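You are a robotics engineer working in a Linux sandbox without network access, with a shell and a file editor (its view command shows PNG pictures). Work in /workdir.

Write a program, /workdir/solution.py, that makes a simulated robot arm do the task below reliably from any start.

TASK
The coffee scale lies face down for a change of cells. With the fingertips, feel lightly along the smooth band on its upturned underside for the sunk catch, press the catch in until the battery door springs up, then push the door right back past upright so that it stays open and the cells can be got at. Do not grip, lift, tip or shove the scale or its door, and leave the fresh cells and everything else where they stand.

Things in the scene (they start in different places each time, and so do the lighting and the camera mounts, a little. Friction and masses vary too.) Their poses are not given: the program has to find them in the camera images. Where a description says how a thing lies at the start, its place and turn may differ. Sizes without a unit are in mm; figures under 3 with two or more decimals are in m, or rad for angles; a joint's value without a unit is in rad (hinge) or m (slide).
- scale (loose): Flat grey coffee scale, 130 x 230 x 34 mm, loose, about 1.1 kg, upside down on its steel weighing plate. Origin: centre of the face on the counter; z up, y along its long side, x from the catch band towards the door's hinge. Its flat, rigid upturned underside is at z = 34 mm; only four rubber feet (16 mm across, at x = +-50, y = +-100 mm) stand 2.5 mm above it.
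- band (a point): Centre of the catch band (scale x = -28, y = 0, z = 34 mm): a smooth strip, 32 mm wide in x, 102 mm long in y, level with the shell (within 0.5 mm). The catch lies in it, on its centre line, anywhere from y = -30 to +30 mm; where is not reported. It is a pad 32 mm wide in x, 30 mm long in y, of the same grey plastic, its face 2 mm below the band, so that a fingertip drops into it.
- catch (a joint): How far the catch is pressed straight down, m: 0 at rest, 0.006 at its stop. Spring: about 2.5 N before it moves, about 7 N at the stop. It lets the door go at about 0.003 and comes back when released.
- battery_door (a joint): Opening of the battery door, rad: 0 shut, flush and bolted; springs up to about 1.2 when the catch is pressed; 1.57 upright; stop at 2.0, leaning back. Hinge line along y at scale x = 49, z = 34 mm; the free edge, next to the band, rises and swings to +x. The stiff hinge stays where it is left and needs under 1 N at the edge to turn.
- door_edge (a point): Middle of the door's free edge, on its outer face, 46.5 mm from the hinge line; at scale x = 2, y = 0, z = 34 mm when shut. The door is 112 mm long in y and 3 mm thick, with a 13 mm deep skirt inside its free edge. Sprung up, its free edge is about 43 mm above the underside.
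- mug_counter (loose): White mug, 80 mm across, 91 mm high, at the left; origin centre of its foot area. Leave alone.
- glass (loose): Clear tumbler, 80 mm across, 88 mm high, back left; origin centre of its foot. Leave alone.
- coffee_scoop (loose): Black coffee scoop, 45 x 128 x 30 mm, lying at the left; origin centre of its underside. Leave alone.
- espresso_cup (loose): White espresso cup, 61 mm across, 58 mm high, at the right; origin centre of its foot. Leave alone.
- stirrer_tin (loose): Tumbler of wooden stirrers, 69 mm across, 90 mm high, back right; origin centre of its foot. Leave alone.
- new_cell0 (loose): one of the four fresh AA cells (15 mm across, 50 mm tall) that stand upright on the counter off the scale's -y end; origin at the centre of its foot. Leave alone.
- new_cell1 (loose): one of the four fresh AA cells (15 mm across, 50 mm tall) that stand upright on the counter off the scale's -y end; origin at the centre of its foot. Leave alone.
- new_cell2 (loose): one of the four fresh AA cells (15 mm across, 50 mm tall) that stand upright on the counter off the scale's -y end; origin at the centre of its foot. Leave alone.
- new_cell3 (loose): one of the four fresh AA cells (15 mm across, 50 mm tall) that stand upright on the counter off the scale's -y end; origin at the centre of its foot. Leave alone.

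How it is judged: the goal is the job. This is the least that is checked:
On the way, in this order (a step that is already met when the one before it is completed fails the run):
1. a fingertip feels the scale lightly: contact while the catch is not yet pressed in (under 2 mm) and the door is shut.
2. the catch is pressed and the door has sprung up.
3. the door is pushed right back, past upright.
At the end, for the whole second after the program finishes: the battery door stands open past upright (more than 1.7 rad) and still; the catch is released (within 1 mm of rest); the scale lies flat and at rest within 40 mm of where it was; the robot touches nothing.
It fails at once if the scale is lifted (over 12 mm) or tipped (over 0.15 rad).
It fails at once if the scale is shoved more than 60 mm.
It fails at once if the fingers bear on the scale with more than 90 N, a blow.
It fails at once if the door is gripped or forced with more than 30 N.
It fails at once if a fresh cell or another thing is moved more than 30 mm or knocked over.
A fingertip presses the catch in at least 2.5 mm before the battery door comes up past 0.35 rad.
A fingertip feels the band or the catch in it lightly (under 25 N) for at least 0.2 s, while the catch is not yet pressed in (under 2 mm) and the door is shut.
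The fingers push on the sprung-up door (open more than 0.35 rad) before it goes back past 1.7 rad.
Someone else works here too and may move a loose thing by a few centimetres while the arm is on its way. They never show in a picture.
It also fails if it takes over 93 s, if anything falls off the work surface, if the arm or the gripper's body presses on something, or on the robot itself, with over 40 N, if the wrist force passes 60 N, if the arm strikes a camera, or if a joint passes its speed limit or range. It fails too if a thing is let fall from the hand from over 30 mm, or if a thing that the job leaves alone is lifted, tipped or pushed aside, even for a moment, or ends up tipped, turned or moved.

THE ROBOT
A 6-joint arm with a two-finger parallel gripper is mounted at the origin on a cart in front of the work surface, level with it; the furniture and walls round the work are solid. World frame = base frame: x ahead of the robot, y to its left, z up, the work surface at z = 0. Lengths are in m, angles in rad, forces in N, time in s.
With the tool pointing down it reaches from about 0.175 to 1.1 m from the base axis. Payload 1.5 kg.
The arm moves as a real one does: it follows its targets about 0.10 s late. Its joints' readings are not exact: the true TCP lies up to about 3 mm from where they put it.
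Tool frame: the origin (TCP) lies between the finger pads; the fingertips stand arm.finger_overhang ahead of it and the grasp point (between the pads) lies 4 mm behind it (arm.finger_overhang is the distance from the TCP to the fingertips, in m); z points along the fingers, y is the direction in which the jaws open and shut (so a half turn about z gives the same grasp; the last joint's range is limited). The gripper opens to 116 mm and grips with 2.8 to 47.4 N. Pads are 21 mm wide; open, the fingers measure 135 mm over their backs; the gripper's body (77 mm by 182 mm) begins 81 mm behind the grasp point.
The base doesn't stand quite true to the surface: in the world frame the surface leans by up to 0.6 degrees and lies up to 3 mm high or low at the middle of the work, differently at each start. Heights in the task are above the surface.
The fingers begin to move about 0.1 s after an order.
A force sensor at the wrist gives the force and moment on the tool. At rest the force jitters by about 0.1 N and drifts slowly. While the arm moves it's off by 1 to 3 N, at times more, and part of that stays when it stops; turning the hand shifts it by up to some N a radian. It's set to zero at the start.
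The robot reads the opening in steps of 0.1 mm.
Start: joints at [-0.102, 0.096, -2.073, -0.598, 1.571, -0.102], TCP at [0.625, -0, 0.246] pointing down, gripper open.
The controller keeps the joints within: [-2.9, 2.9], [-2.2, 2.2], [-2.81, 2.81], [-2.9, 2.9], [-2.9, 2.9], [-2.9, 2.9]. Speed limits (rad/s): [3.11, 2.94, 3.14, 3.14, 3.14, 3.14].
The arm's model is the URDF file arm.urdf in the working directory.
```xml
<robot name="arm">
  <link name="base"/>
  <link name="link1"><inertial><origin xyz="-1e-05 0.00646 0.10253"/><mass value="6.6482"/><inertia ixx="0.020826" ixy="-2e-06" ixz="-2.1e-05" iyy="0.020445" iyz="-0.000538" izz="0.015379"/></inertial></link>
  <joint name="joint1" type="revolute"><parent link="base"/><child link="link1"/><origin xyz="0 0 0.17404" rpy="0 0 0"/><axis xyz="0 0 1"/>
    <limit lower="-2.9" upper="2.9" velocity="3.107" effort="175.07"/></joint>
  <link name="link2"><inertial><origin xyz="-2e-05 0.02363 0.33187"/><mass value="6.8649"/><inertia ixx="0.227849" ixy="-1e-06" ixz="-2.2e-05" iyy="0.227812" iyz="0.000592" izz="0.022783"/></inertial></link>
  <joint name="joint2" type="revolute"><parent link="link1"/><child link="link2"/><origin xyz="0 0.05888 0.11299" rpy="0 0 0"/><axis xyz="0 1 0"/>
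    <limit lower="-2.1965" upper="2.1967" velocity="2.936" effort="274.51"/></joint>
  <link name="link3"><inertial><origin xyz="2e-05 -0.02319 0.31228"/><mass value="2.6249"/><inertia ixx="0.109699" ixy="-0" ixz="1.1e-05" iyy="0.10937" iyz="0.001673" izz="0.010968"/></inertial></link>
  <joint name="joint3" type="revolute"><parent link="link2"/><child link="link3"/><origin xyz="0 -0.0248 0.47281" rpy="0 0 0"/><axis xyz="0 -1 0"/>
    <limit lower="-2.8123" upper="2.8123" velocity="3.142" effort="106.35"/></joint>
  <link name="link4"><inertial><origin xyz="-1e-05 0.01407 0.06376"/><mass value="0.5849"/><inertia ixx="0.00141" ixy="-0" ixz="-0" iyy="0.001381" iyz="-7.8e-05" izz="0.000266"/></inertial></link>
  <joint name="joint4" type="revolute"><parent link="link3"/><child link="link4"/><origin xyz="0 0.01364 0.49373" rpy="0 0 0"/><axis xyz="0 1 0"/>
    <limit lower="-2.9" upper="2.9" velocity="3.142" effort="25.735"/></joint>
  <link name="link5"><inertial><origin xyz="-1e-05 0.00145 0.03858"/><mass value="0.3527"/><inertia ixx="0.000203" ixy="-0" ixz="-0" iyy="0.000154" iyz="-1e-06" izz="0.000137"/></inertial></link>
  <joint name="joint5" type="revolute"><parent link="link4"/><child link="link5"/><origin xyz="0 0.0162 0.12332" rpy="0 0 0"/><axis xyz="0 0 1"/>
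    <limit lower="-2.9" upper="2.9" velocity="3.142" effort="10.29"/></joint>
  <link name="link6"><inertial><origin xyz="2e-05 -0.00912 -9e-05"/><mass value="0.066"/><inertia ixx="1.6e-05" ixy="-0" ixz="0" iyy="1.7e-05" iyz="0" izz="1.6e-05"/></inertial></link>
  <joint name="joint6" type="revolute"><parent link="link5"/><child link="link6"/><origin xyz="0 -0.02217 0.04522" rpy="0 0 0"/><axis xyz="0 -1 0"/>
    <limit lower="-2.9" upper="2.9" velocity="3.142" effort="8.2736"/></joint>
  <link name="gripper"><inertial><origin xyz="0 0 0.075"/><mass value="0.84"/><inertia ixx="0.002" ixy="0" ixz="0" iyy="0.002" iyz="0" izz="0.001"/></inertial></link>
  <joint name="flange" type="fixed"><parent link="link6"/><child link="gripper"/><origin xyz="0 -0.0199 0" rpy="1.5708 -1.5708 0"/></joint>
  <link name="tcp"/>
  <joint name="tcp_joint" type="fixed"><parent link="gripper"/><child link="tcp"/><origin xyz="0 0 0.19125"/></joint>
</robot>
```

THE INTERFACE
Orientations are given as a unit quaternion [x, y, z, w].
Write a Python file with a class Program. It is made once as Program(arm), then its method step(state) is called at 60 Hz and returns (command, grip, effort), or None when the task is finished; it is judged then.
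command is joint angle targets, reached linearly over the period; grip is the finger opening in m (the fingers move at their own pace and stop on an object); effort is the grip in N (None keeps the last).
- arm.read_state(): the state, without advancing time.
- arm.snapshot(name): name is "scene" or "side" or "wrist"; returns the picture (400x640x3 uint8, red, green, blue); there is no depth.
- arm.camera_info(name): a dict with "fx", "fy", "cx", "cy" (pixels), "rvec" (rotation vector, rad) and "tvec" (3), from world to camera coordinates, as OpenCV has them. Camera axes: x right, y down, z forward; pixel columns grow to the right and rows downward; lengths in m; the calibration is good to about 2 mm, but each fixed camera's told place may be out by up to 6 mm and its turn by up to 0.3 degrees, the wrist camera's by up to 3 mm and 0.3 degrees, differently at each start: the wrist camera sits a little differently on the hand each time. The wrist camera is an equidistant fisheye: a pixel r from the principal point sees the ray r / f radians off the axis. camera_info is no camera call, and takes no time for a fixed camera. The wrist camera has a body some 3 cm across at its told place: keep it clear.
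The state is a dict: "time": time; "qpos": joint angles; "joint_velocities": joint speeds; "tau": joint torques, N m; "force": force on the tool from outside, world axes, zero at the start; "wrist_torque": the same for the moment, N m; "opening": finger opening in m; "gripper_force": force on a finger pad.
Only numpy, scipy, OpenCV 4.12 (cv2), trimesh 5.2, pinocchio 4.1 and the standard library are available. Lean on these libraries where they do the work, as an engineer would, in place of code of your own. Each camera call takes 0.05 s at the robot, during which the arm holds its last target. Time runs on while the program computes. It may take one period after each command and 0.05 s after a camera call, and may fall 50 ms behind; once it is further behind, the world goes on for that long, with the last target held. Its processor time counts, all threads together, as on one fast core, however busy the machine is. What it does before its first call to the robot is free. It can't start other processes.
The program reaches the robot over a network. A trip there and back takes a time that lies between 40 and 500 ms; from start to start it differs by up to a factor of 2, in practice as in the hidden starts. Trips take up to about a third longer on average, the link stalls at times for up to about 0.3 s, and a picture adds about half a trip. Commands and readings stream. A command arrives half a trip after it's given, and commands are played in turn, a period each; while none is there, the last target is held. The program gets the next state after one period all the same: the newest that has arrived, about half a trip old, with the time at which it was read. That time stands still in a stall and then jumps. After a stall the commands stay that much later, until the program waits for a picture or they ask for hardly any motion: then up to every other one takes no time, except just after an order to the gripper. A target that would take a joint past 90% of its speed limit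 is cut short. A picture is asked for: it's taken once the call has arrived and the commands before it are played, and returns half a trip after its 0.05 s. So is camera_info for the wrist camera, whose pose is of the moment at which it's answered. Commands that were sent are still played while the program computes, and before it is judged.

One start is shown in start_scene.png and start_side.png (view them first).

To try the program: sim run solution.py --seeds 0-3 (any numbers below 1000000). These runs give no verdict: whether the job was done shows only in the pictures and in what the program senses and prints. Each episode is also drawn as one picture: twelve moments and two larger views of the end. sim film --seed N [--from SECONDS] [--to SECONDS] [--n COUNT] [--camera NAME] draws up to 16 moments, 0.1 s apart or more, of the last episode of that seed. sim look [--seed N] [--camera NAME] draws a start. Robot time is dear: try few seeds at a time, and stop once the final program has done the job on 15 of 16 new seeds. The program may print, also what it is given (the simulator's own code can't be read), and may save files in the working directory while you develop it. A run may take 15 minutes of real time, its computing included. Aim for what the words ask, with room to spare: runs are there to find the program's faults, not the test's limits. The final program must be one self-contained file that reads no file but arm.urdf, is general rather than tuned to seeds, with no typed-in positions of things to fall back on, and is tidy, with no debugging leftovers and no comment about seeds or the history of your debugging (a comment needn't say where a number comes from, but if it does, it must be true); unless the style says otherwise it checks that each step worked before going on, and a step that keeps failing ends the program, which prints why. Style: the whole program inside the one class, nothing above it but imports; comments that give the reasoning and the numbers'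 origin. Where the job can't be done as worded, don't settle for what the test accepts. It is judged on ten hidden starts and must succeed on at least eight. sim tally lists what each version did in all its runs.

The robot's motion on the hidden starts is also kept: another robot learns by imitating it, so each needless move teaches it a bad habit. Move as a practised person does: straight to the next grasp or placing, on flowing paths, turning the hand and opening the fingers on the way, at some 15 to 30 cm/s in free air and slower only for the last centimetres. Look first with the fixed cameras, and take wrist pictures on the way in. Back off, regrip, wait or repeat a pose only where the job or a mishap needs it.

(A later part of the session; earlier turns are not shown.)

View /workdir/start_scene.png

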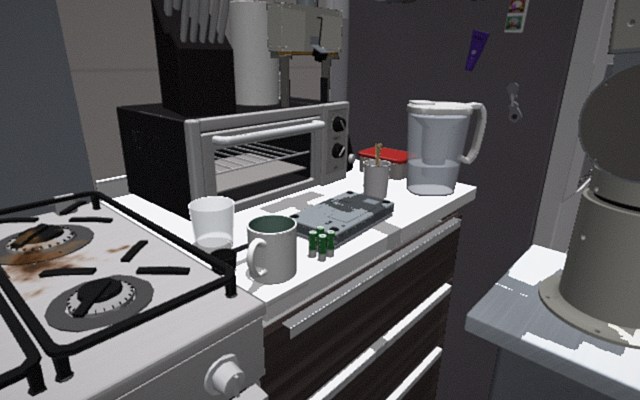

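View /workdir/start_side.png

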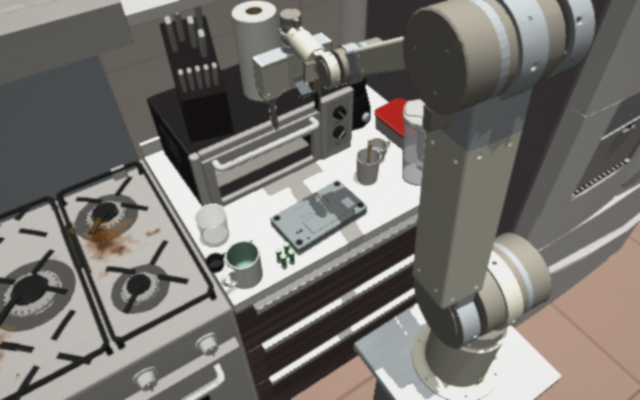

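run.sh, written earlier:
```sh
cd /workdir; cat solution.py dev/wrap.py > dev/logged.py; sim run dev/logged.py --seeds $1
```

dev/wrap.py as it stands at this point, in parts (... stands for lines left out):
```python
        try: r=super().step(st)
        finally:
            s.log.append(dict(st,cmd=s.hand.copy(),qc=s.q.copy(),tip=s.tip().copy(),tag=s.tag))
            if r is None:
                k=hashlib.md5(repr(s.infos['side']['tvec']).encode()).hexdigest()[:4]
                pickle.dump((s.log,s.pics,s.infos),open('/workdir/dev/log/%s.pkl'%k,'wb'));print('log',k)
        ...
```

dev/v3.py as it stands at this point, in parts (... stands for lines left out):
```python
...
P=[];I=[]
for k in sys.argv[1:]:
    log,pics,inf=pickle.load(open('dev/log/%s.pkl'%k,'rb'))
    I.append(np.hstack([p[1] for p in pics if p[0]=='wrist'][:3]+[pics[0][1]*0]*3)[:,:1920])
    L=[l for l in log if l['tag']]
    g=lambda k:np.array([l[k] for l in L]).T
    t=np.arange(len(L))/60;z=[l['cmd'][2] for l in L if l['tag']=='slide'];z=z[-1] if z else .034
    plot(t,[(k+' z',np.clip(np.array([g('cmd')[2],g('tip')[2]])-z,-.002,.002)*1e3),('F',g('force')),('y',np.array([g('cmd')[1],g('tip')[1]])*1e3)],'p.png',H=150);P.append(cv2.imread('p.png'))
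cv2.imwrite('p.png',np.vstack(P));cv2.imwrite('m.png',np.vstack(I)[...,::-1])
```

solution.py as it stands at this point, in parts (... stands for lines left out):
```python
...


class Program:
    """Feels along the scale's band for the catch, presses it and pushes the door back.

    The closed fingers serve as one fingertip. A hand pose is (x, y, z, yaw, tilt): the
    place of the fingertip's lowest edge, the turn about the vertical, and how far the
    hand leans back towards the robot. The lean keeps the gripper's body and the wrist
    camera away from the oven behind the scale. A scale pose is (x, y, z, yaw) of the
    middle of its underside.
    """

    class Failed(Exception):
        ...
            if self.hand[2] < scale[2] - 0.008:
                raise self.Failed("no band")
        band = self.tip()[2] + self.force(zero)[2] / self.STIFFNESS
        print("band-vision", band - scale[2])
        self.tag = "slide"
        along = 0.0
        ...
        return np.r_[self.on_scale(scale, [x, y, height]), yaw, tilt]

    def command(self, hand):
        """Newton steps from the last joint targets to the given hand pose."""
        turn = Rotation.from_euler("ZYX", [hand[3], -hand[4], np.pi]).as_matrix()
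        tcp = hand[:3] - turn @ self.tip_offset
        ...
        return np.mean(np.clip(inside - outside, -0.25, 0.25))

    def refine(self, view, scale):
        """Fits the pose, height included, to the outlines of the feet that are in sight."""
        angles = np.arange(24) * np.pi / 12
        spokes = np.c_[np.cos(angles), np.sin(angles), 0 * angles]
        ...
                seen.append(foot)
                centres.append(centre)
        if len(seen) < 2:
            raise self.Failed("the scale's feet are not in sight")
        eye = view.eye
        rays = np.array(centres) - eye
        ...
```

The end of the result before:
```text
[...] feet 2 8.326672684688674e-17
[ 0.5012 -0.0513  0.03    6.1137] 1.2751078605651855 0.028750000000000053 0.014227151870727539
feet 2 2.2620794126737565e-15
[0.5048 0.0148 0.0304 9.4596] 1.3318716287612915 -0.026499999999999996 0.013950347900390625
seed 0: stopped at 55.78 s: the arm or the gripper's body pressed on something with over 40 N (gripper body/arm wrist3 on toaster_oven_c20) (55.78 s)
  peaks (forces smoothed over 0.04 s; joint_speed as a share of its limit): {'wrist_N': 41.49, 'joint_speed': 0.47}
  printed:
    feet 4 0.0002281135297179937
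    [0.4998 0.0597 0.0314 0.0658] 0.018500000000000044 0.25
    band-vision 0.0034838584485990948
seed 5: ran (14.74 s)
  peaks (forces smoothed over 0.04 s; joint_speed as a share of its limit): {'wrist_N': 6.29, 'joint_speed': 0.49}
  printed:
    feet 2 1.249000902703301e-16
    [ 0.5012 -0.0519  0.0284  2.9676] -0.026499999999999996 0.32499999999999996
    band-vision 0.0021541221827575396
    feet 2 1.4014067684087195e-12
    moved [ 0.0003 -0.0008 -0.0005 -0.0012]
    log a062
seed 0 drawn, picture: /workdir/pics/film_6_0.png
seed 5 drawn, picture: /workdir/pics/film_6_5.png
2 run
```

```bash
cd /workdir; python3 dev/v3.py a062
```

View /workdir/p.png

View /workdir/m.png

View /workdir/pics/film_6_0.png

View /workdir/pics/film_6_5.png

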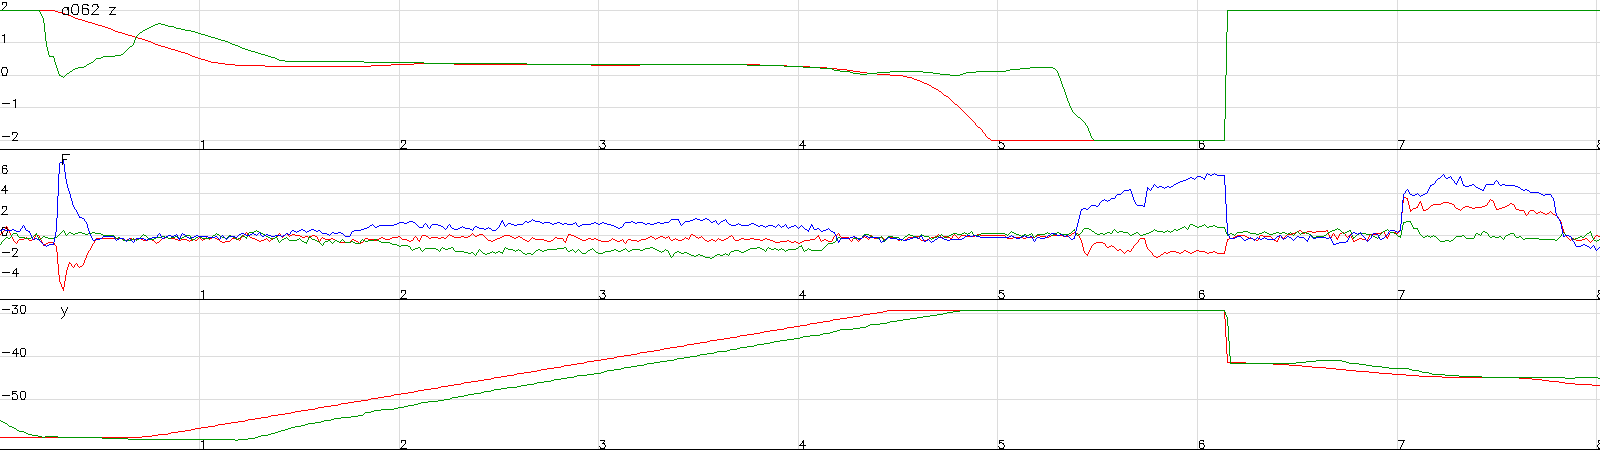

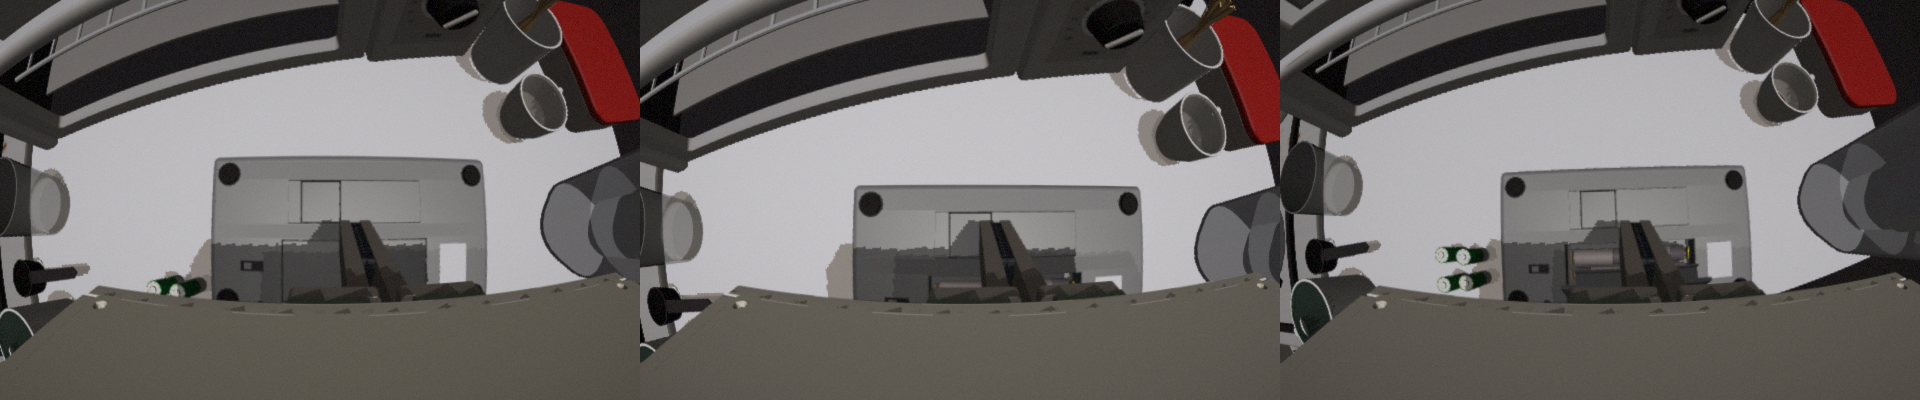

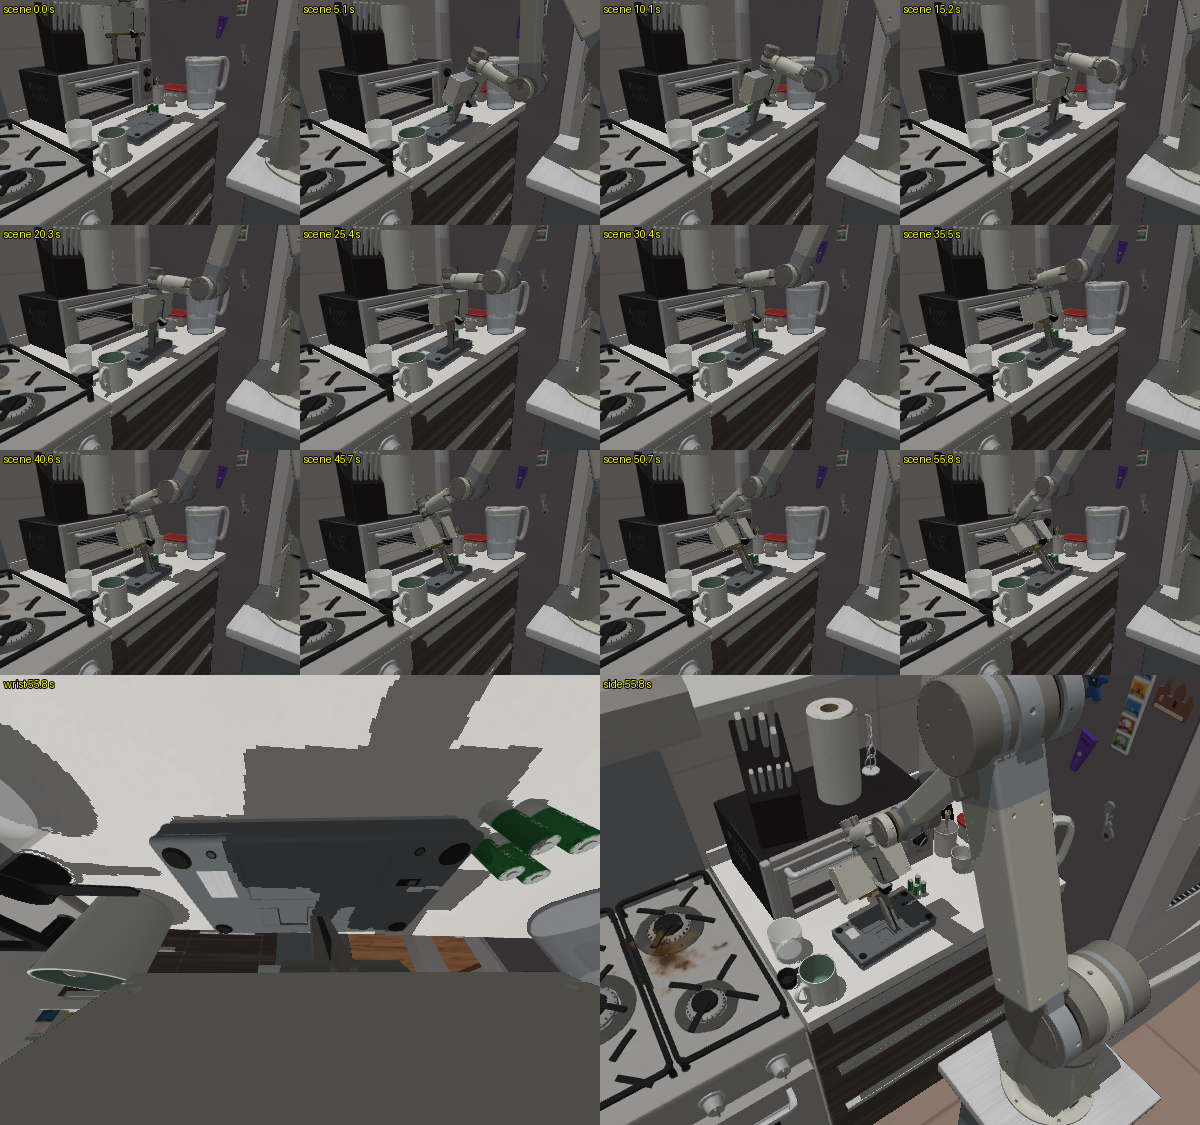

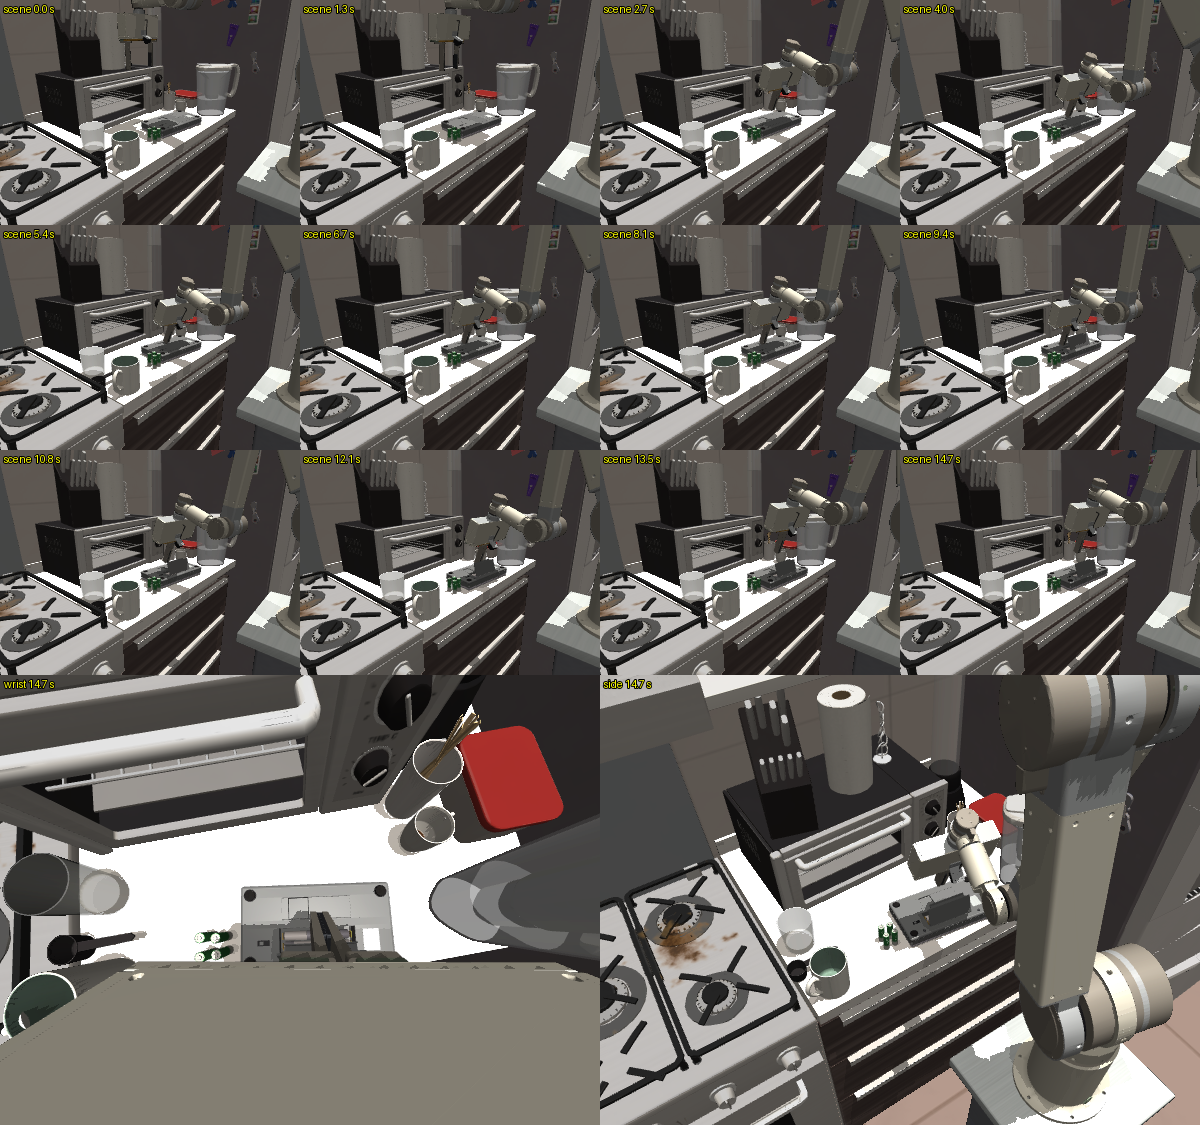

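```bash
cd /workdir; cat > solution.py <<'E'
from collections import deque

import cv2
import numpy as np
import pinocchio as pin
from scipy.interpolate import BSpline
from scipy.ndimage import gaussian_filter1d
from scipy.optimize import least_squares
from scipy.spatial.transform import Rotation


class Program:
    """Feels along the scale's band for the catch, presses it and pushes the door back.

    The closed fingers serve as one fingertip. A hand pose is (x, y, z, yaw, tilt): the
    place of the fingertip's lowest edge, the turn about the vertical, and how far the
    hand leans back towards the robot. A scale pose is (x, y, z, yaw) of the middle of
    its upturned underside. Units are m, rad, N and s. The steps are generators that
    yield one command per period.
    """

    class Missed(Exception):
        """A step did not work, but may on another try."""

    class Failed(Exception):
        """The job can't go on."""

    DT = 1 / 60
    TRIES = 3

    # From the task's description. The feet are given at half their height, where the
    # middle of their outline lies from any angle.
    HEIGHT, HALF_WIDTH, HALF_LENGTH = 0.034, 0.065, 0.115
    FEET = np.array([[x, y, 0.00125] for x in (-0.05, 0.05) for y in (-0.1, 0.1)])
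    FOOT_RADIUS = 0.008
    BAND_X = -0.028
    CATCH_RANGE, CATCH_HALF, CATCH_SUNK, CATCH_RELEASE = 0.030, 0.015, 0.002, 0.003
    HINGE_X, DOOR_WIDTH, DOOR_HALF, DOOR_THICK, SKIRT = 0.049, 0.0465, 0.056, 0.003, 0.013
    PAD_WIDTH = 0.021
    JOINT_LIMITS = np.array([2.9, 2.2, 2.81, 2.9, 2.9, 2.9])

    # The white label, measured in a wrist picture. It tells the scale's ends apart.
    LABEL = np.array([0.022, 0.079, 0.0])
    LABEL_HALF = np.array([0.016, 0.012, 0.0])

    # Leaning back keeps the gripper's body and camera off the oven behind the scale.
    TILT = np.radians(20)
    GRIP = 20.0

    # The scale was measured to slip at about 3 N and the pads grip well, so the whole
    # contact force, drag included, is kept to half of that.
    FEEL_FORCE = 1.5
    FEEL_SPEED = 0.008
    # A little over the measured 12 to 15 N/mm, so that height corrections don't overshoot.
    STIFFNESS = 18000.0
    # Joints that crawl or reverse stick and then jump, by about 0.5 mm at the fingertip.
    # Rolling the hand slowly about the fingertip keeps them all turning one way.
    ROLL_RATE = np.radians(1.1)
    # The 30 mm catch leaves the closed fingertips about 6 mm of play each way.
    PLAY = 0.0055

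    # Just short of the stop at 2.0, since pushing against that would shove the scale.
    DOOR_GOAL = 1.93

    def __init__(self, arm):
        self.arm = arm
        self.model = pin.buildModelFromUrdf("arm.urdf")
        self.data = self.model.createData()
        self.tcp = self.model.getFrameId("tcp")
        self.tip_offset = np.array([-self.PAD_WIDTH / 2, 0, arm.finger_overhang])
        self.state = arm.read_state()
        self.q = self.state["qpos"].copy()
        self.hand = np.r_[self.tip(), 0, 0]
        self.forces = deque([self.state["force"]], maxlen=45)
        self.script = self.job()

    def step(self, state):
        if state["time"] > self.state["time"]:  # a stalled link repeats its last reading
            self.forces.append(state["force"])
        self.state = state
        try:
            return next(self.script, None)
        except self.Failed as why:
            print("Stopped:", why)
            return None

    # ------------------------------------------------------------------ the job

    def job(self):
        self.calibrate()
        self.scale = self.first_look()
        goal = self.viewpoint()
        # Back first: the hand starts over the oven and its handle.
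        yield from self.move([self.hand + [-0.12, 0, 0, 0, 0.1], goal + [0, 0, 0.10, 0, 0], goal], 0.17)

        angle = 0.0
        for attempt in range(self.TRIES + 1):
            try:
                if angle < 0.35:
                    yield from self.release_door(attempt)
                    angle = 1.1
                yield from self.push_door(angle)
                angle = self.door_angle()
                return
            except self.Missed as why:
                print("Missed:", why)
                yield from self.move([self.hand + [0, 0, 0.03, 0, 0], self.viewpoint()], 0.08)
        raise self.Failed("no luck")

    def release_door(self, attempt):
        for _ in range(self.TRIES):
            expected = self.scale
            view = self.relocate()
            if np.linalg.norm((self.scale - expected)[:2]) < 0.02:
                break
            yield from self.move([self.viewpoint()], 0.1)
        seam = self.find_catch(view)
        print("scale", self.scale, "seam", seam, "lag", self.lag)
        run_up = 0.028 if attempt == 0 else 0.016
        band, zero = yield from self.feel(seam, run_up)
        yield from self.press(band, zero)

    def viewpoint(self):
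        """Just short of the band, from where the fingers hide neither it nor the feet."""
        back = 0.045 if self.door_is_far() else 0.055
        return self.over(self.BAND_X, 0, 0.04, self.TILT, back)

    def feel(self, seam, run_up):
        """Touches down beside the seam and strokes along the band until the fingertip drops."""
        side = -np.copysign(1, seam)
        back = 0.0085
        start = self.over(self.BAND_X, seam + side * run_up, 0.0065, self.TILT, back)
        end = self.over(self.BAND_X, seam, 0.0065, self.TILT, back)
        way = (end - start)[:3] / run_up
        # Roll so as to turn the elbow the same way as the stroke does.
        roll = -self.ROLL_RATE * np.sign(way @ start[:3])
        start[4] -= 4 * roll
        yield from self.move([start + [0, 0, 0.015, 0, 0], start], 0.06)
        self.tag = "down"
        band, zero = yield from self.touch_down(roll)
        print("band-vision", band - self.scale[2])
        self.tag = "slide"

        first = band
        edge = speed = 0.0
        for tick in range(round(9 / self.DT)):
            tip, force = self.tip(), self.force(zero)
            place = (tip - start[:3]) @ way
            load = np.hypot(max(force[2], 0), max(-force @ way, 0))
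            if tip[2] < band - 0.0012:
                print("edge", edge - run_up, "band", band - first)
                return band, zero
            if load > 0.45 * self.FEEL_FORCE:
                edge = max(edge, place)
                band += 0.15 * (tip[2] + load / self.STIFFNESS - band)
                level = band
            elif tick == 0:
                level = band
            else:
                level += 0.15 * min(tip[2] - level, 0)
            if edge > run_up + self.PLAY or band > first + 0.001:
                break
            if place > edge + 0.003:
                rise = -self.creep
            else:
                rise = np.clip((level - self.FEEL_FORCE / self.STIFFNESS - self.hand[2]) / 0.1, -0.002, 0.003)
            room = max(edge + self.PLAY - (self.hand - start)[:3] @ way, 0)
            light = tick * self.DT > self.lag and load < 2 * self.FEEL_FORCE
            speed = min(speed + 0.03 * self.DT, self.FEEL_SPEED * light, room / 0.08)
            yield self.nudge(speed * way + [0, 0, rise], roll)
        raise self.Missed("the fingertip did not drop into the catch")

    def touch_down(self, roll):
        """Creeps down to the first touch. Returns its height and the force sensor's zero."""
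        zero = np.median(self.forces, axis=0)
        settled = self.lag + 0.6
        tick = 0
        while self.hand[2] > self.scale[2] - 0.006:
            yield self.nudge([0, 0, -self.creep], roll)
            tick += 1
            steady = tick * self.DT > settled
            if steady:
                zero = np.median(list(self.forces)[:-12], axis=0)
            load = self.force(zero)[2]
            if load > (1.5 if steady else 5.0):
                return self.tip()[2] + load / self.STIFFNESS, zero
        raise self.Missed("the fingertip did not meet the band")

    def press(self, band, zero):
        self.tag = "press"
        goal = self.hand.copy()
        goal[2] = band - self.CATCH_SUNK - 0.005
        for _ in range(round((2 + self.lag) / self.DT)):
            load = self.force(zero)[2]
            travel = band - self.CATCH_SUNK - self.tip()[2] - load / self.STIFFNESS
            if load > 12:
                break
            if travel > self.CATCH_RELEASE + 0.001 and load > 2.5:
                print("press", travel, load)
                self.scale[2] = band
                return
            yield self.nudge([0, 0, max((goal[2] - self.hand[2]) / 0.1, -0.006)])
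        raise self.Missed("the catch did not go in")

    def push_door(self, angle):
        self.tag = "push"
        far = self.door_is_far()
        y = self.in_scale_frame(self.hand[:3])[1]
        path = [self.hand + [0, 0, 0.008, 0, 0], self.hand + [0, 0, 0.014, 0, 0]]
        for share in np.linspace(0, 1, 6):
            tilt = np.radians(22 if far else 12 - 6 * share)
            x, z = self.pushing_place(angle + share * (self.DOOR_GOAL - angle), 0.018 - 0.007 * share, tilt, far)
            path.append(self.over(x, y, z, tilt))
        yield from self.move(path, 0.05)
        self.tag = "back"
        if far:
            path = [self.over(x - 0.02, y, z + 0.01, tilt), self.over(0.0, y, 0.07, tilt)]
        else:
            path = [self.over(x - 0.015, y, z + 0.005, tilt), self.over(x - 0.015, y, 0.08, tilt)]
        yield from self.move(path, 0.08)

    def pushing_place(self, angle, overlap, tilt, far):
        """Scale (x, z) of the fingertip's low edge at which the fingers hold the door at `angle`."""
        out = np.array([-np.cos(angle), np.sin(angle)])
        inward = np.array([-np.sin(angle), -np.cos(angle)])
        skirt = self.DOOR_WIDTH * out + self.SKIRT * inward
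        z = skirt[1] - overlap
        if not far:
            return self.HINGE_X + skirt[0] - overlap * np.tan(tilt), z
        at_skirt = skirt[0] + overlap * np.tan(tilt)
        at_plate = (self.DOOR_THICK - z * inward[1]) / inward[0]
        return (self.HINGE_X + min(at_skirt, at_plate) - self.PAD_WIDTH * np.cos(tilt),
                z - self.PAD_WIDTH * np.sin(tilt))

    def door_angle(self):
        before = self.scale
        self.relocate()
        print("moved", self.scale - before)
        self.picture("side")
        return 2

    # ----------------------------------------------------------------- geometry

    @staticmethod
    def to_world(scale, points):
        c, s = np.cos(scale[3]), np.sin(scale[3])
        return np.asarray(points) @ np.array([[c, s, 0], [-s, c, 0], [0, 0, 1]]) + scale[:3]

    def in_scale_frame(self, point):
        return self.to_world([0, 0, 0, -self.scale[3]], point - self.scale[:3])

    def door_is_far(self):
        """Whether the door lies beyond the band, seen from the robot."""
        return np.cos(self.scale[3]) > 0

    def over(self, x, y, height, tilt, back=0.0):
        """Hand pose square to the scale, `back` nearer to the robot than the point given."""
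        yaw = (self.scale[3] + np.pi / 2) % np.pi - np.pi / 2
        x -= back if self.door_is_far() else -back
        return np.r_[self.to_world(self.scale, [x, y, height]), yaw, tilt]

    def tip_frame(self, q):
        pin.framesForwardKinematics(self.model, self.data, q)
        return self.data.oMf[self.tcp] * pin.SE3(np.eye(3), self.tip_offset)

    def tip(self):
        return self.tip_frame(self.state["qpos"]).translation.copy()

    def force(self, zero):
        return np.mean(list(self.forces)[-4:], axis=0) - zero

    # ------------------------------------------------------------------- motion

    def command(self, hand):
        """Newton steps from the last joint targets to the given hand pose."""
        turn = Rotation.from_euler("ZYX", [hand[3], -hand[4], np.pi]).as_matrix()
        tcp = hand[:3] - turn @ self.tip_offset
        for _ in range(2):
            now = self.tip_frame(self.q) * pin.SE3(np.eye(3), -self.tip_offset)
            jacobian = pin.computeFrameJacobian(
                self.model, self.data, self.q, self.tcp, pin.LOCAL_WORLD_ALIGNED)
            error = np.r_[tcp - now.translation, pin.log3(turn @ now.rotation.T)]
            self.q = self.q + np.linalg.solve(jacobian, error)
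        if np.any(abs(self.q) > self.JOINT_LIMITS):
            raise self.Failed("the scale lies out of the arm's reach")
        self.hand = hand
        return self.q, 0.0, self.GRIP

    def nudge(self, velocity, roll=0.0):
        return self.command(self.hand + self.DT * np.r_[velocity, 0, roll])

    def move(self, path, speed):
        """Minimum-jerk run along the spline with control poses `path`, at a mean `speed`."""
        points = np.array([self.hand, *path])
        degree = min(3, len(path))
        knots = np.r_[[0] * degree, np.linspace(0, 1, len(points) - degree + 1), [1] * degree]
        spline = BSpline(knots, points, degree)
        u = np.linspace(0, 1, 200)
        arc = np.r_[0, np.cumsum(np.linalg.norm(np.diff(spline(u)[:, :3], axis=0), axis=1))]
        ticks = round(max(arc[-1] / speed, 0.5) / self.DT)
        for t in np.arange(1, ticks + 1) / ticks:
            share = t ** 3 * (10 - 15 * t + 6 * t * t)
            yield self.command(spline(np.interp(share * arc[-1], arc, u)))

    # ------------------------------------------------------------------- vision

    @staticmethod
    def camera_from_world(info):
        return pin.SE3(cv2.Rodrigues(np.array(info["rvec"]))[0], np.array(info["tvec"]))

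    def calibrate(self):
        """Notes the wrist camera's place on the hand, and times the link while asking."""
        before = self.arm.read_state()["time"]
        self.wrist_info = self.arm.camera_info("wrist")
        trip = self.arm.read_state()["time"] - before
        self.mount = self.camera_from_world(self.wrist_info) * self.tip_frame(self.q)
        self.lag = np.clip(1.3 * trip + 0.1, 0.3, 0.75)
        # The arm runs on for `lag` after a touch; 0.6 mm of that is under 10 N.
        self.creep = 0.0006 / self.lag

    def picture(self, name):
        """Takes a picture. Returns a function from world points to their log brightness."""
        image = self.arm.snapshot(name)
        if name == "wrist":
            info = self.wrist_info
            pose = self.mount * self.tip_frame(self.arm.read_state()["qpos"]).inverse()
        else:
            info = self.arm.camera_info(name)
            pose = self.camera_from_world(info)
        return self.sampler(image, info, pose, name == "wrist")

    @staticmethod
    def sampler(image, info, pose, fisheye):
        log = np.log(cv2.cvtColor(image, cv2.COLOR_RGB2GRAY).astype(np.float32) + 8)

        def view(points):
            x, y, z = np.moveaxis(points @ pose.rotation.T + pose.translation, -1, 0)
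            r = np.hypot(x, y) + 1e-9
            gain = np.arctan2(r, z) / r if fisheye else 1 / z
            u = (info["fx"] * gain * x + info["cx"]).astype(np.float32)
            v = (info["fy"] * gain * y + info["cy"]).astype(np.float32)
            return cv2.remap(log, u, v, cv2.INTER_LINEAR, borderMode=cv2.BORDER_REPLICATE)

        view.eye = pose.inverse().translation
        return view

    @staticmethod
    def grid(xs, ys, z=0.0):
        x, y = np.meshgrid(xs, ys, indexing="ij")
        return np.dstack([x, y, np.full_like(x, z)])

    def first_look(self):
        """Finds the scale anywhere in front of the robot, and which way round it lies."""
        for name in ("side", "scene", "side"):
            view = self.picture(name)
            scale = self.search(view, [0.5, 0, self.HEIGHT, 0], [0.16, 0.3], np.pi / 2)
            for pose in (scale, scale + [0, 0, 0, np.pi]):
                if self.label_contrast(view, pose) > 0.16:
                    return pose
        raise self.Failed("the fixed cameras don't show the scale")

    def relocate(self):
        """Corrects the scale's pose from a wrist picture, and returns that."""
        view = self.picture("wrist")
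        self.scale = self.fit_feet(view, self.search(view, self.scale, [0.07, 0.07], 0.5))
        return view

    def search(self, view, guess, reach, turn):
        """The pose near `guess` with dark spots at the feet and an outline on a lighter ground."""
        cell, pad = 0.002, 72
        nx, ny = (round(r / cell) for r in reach)
        xs = guess[0] + cell * np.arange(-nx - pad, nx + pad + 1)
        ys = guess[1] + cell * np.arange(-ny - pad, ny + pad + 1)
        top = cv2.GaussianBlur(view(self.grid(xs, ys, guess[2] + self.FEET[0, 2])), (0, 0), 1)
        ring = [np.roll(top, (round(5.5 * np.cos(a)), round(5.5 * np.sin(a))), (0, 1))
                for a in np.arange(8) * np.pi / 4]
        spots = np.sqrt(np.clip(np.sort(ring, axis=0)[1] - top, 0, 0.5))
        spots = cv2.GaussianBlur(spots, (0, 0), 1)
        marks = np.array([[-1, -0.5, 0], [-1, 0.5, 0], [1, -0.5, 0], [1, 0.5, 0],
                          [-0.4, -1, 0], [0.4, -1, 0], [-0.4, 1, 0], [0.4, 1, 0]])
        rim, outward = marks * [self.HALF_WIDTH, self.HALF_LENGTH, 0], 0.007 * np.trunc(marks)

        def at(image, points, yaw):
            cells = np.rint(self.to_world([0, 0, 0, yaw], points)[:, :2] / cell).astype(int) + pad
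            return np.array([image[i:i + 2 * nx + 1, j:j + 2 * ny + 1] for i, j in cells])

        best = -np.inf
        for yaw in guess[3] + np.arange(-turn, turn, 0.03):
            outline = np.clip(at(top, rim + outward, yaw) - at(top, rim - outward, yaw), 0, 0.3)
            score = at(spots, self.FEET, yaw).sum(axis=0) + 0.4 * outline.sum(axis=0)
            _, peak, _, (j, i) = cv2.minMaxLoc(score)
            if peak > best:
                best, scale = peak, np.array([xs[i + pad], ys[j + pad], guess[2], yaw])
        return scale

    def label_contrast(self, view, scale):
        """How much brighter the label is than its surround; clipped, so shadows count little."""
        angles = np.arange(32) * np.pi / 16
        square = np.c_[np.cos(angles), np.sin(angles), 0 * angles]
        square /= abs(square).max(axis=1, keepdims=True)
        rims = np.array([square * (self.LABEL_HALF + gap) for gap in (-0.005, 0.005)])
        inside, outside = view(self.to_world(scale, self.LABEL + rims))
        return np.mean(np.clip(inside - outside, -0.25, 0.25))

    def fit_feet(self, view, scale):
        """Fits the pose, height included, to the outlines of the feet that are in sight."""
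        angles = np.arange(24) * np.pi / 12
        spokes = np.c_[np.cos(angles), np.sin(angles), 0 * angles]
        terms = spokes + [0, 0, 1]
        radii = np.arange(0.003, 0.014, 0.0002)
        seen, centres = [], []
        for foot in self.FEET:
            centre = self.to_world(scale, foot)
            for _ in range(2):
                rays = view(centre + spokes[:, None] * radii[:, None])
                rim = radii[gaussian_filter1d(rays, 3, axis=1, order=1).argmax(axis=1)]
                fit = least_squares(lambda p: terms @ p - rim, [0, 0, self.FOOT_RADIUS],
                                    loss="cauchy", f_scale=0.0004, max_nfev=10)
                centre = centre + [*fit.x[:2], 0]
            if np.mean(abs(fit.fun) < 0.0007) > 0.7 and abs(fit.x[2] - self.FOOT_RADIUS) < 0.0015:
                seen.append(foot)
                centres.append(centre)
        if len(seen) < 2:
            raise self.Missed("the scale's feet are not in sight")
        rays = np.array(centres) - view.eye

        def misfit(pose):
            feet = self.to_world(pose, seen) - view.eye
            return (feet - rays * feet[:, 2:] / rays[:, 2:])[:, :2].ravel()

        fit = least_squares(misfit, scale)
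        print("feet", len(seen), round(abs(fit.fun).max(), 5))
        return fit.x

    def find_catch(self, view):
        """Scale y at which two faint seams cross the band, a catch's length apart."""
        step = 0.00025
        ys = np.arange(-0.05, 0.05, step)
        band = view(self.to_world(self.scale, self.grid(self.BAND_X + np.linspace(-0.013, 0.013, 27), ys)))
        seams = cv2.morphologyEx(band, cv2.MORPH_BLACKHAT, np.ones((1, 15)))
        seams = np.sqrt(gaussian_filter1d(np.median(seams, axis=0), 2))
        places = np.arange(-self.CATCH_RANGE - 0.001, self.CATCH_RANGE + 0.001, step)
        score = sum(np.interp(places + side * self.CATCH_HALF, ys, seams) for side in (-1, 1))
        return places[score.argmax()]
E
python3 - <<'E'
s=open('/workdir/dev/wrap.py').read()
s=s.replace("if r is None:","if r is None or len(s.log)%900==0:")
open('/workdir/dev/wrap.py','w').write(s)
s=open('/workdir/dev/v3.py').read()
s=s.replace("z=z[-1] if z else .034","z=np.median(z) if z else .034").replace("[:3]+[pics[0][1]*0]*3)[:,:1920]","[:2]+[pics[-1][1]]*3)[:,:1920]").replace(",('y',np.array([g('cmd')[1],g('tip')[1]])*1e3)","")
open('/workdir/dev/v3.py','w').write(s)
E
sh dev/run.sh 0-3 | tee dev/out.txt; python3 dev/v3.py $(grep -o 'log ....' dev/out.txt | cut -c5- | uniq)
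```

View /workdir/p.png

View /workdir/m.png

```text
seed 0: ran (16.82 s, 0.07 s of it while the program computed)
  peaks (forces smoothed over 0.04 s; joint_speed as a share of its limit): {'wrist_N': 6.09, 'joint_speed': 0.53}
  printed:
    feet 4 0.00028
    scale [0.5004 0.0603 0.0343 0.066 ] seam 0.018500000000000044 lag 0.3
    band-vision 0.0008507336064361853
    edge -0.006919324520544338 band -2.8276204700937446e-05
    press 0.0040217487563711666 5.254423762117404
    feet 2 0.0
    moved [-0.0021 -0.0009 -0.0014 -0.0008]
    log 7f23
seed 1: ran (16.1 s, 0.08 s of it while the program computed)
  peaks (forces smoothed over 0.04 s; joint_speed as a share of its limit): {'wrist_N': 6.56, 'joint_speed': 0.5}
  printed:
    feet 4 0.00036
    scale [0.4916 0.0881 0.0308 0.2691] seam -0.011499999999999982 lag 0.3
    band-vision 0.002007292054882495
    edge -0.005104895907773823 band -0.00015084896106032364
    press 0.004008454784454502 4.661595561081944
    feet 2 0.0
    moved [-0.0013 -0.0014 -0.0016 -0.0026]
    log f02e
seed 2: ran (17.59 s, 0.07 s of it while the program computed)
  peaks (forces smoothed over 0.04 s; joint_speed as a share of its limit): {'wrist_N': 7.57, 'joint_speed': 0.56}
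  printed:
    feet 4 0.00011
    scale [ 0.5026  0.0159  0.0295 -0.1521] seam 0.005750000000000033 lag 0.34921
    band-vision 0.001974462506105494
    edge -0.006337806575827214 band -7.288036616454052e-06
    press 0.0040400360605274965 5.048168913837723
    feet 2 0.0
    moved [-0.0021  0.0011 -0.0018 -0.0004]
    log 5b09
seed 3: ran (17.02 s, 0.07 s of it while the program computed)
  peaks (forces smoothed over 0.04 s; joint_speed as a share of its limit): {'wrist_N': 6.45, 'joint_speed': 0.53}
  printed:
    feet 4 0.00016
    scale [0.47   0.0105 0.0298 0.0794] seam -0.024499999999999994 lag 0.3
    band-vision -0.0007989821853130359
    edge -0.010604079162468829 band -9.28852320911562e-05
    press 0.004124943892158302 4.8116731528132535
    feet 2 0.0
    moved [-0.0015  0.0003  0.0022  0.0018]
    log 39d2
seed 0 drawn, picture: /workdir/pics/film_10_0.png
seed 1 drawn, picture: /workdir/pics/film_10_1.png
seed 2 drawn, picture: /workdir/pics/film_10_2.png
seed 3 drawn, picture: /workdir/pics/film_10_3.png
4 run
```

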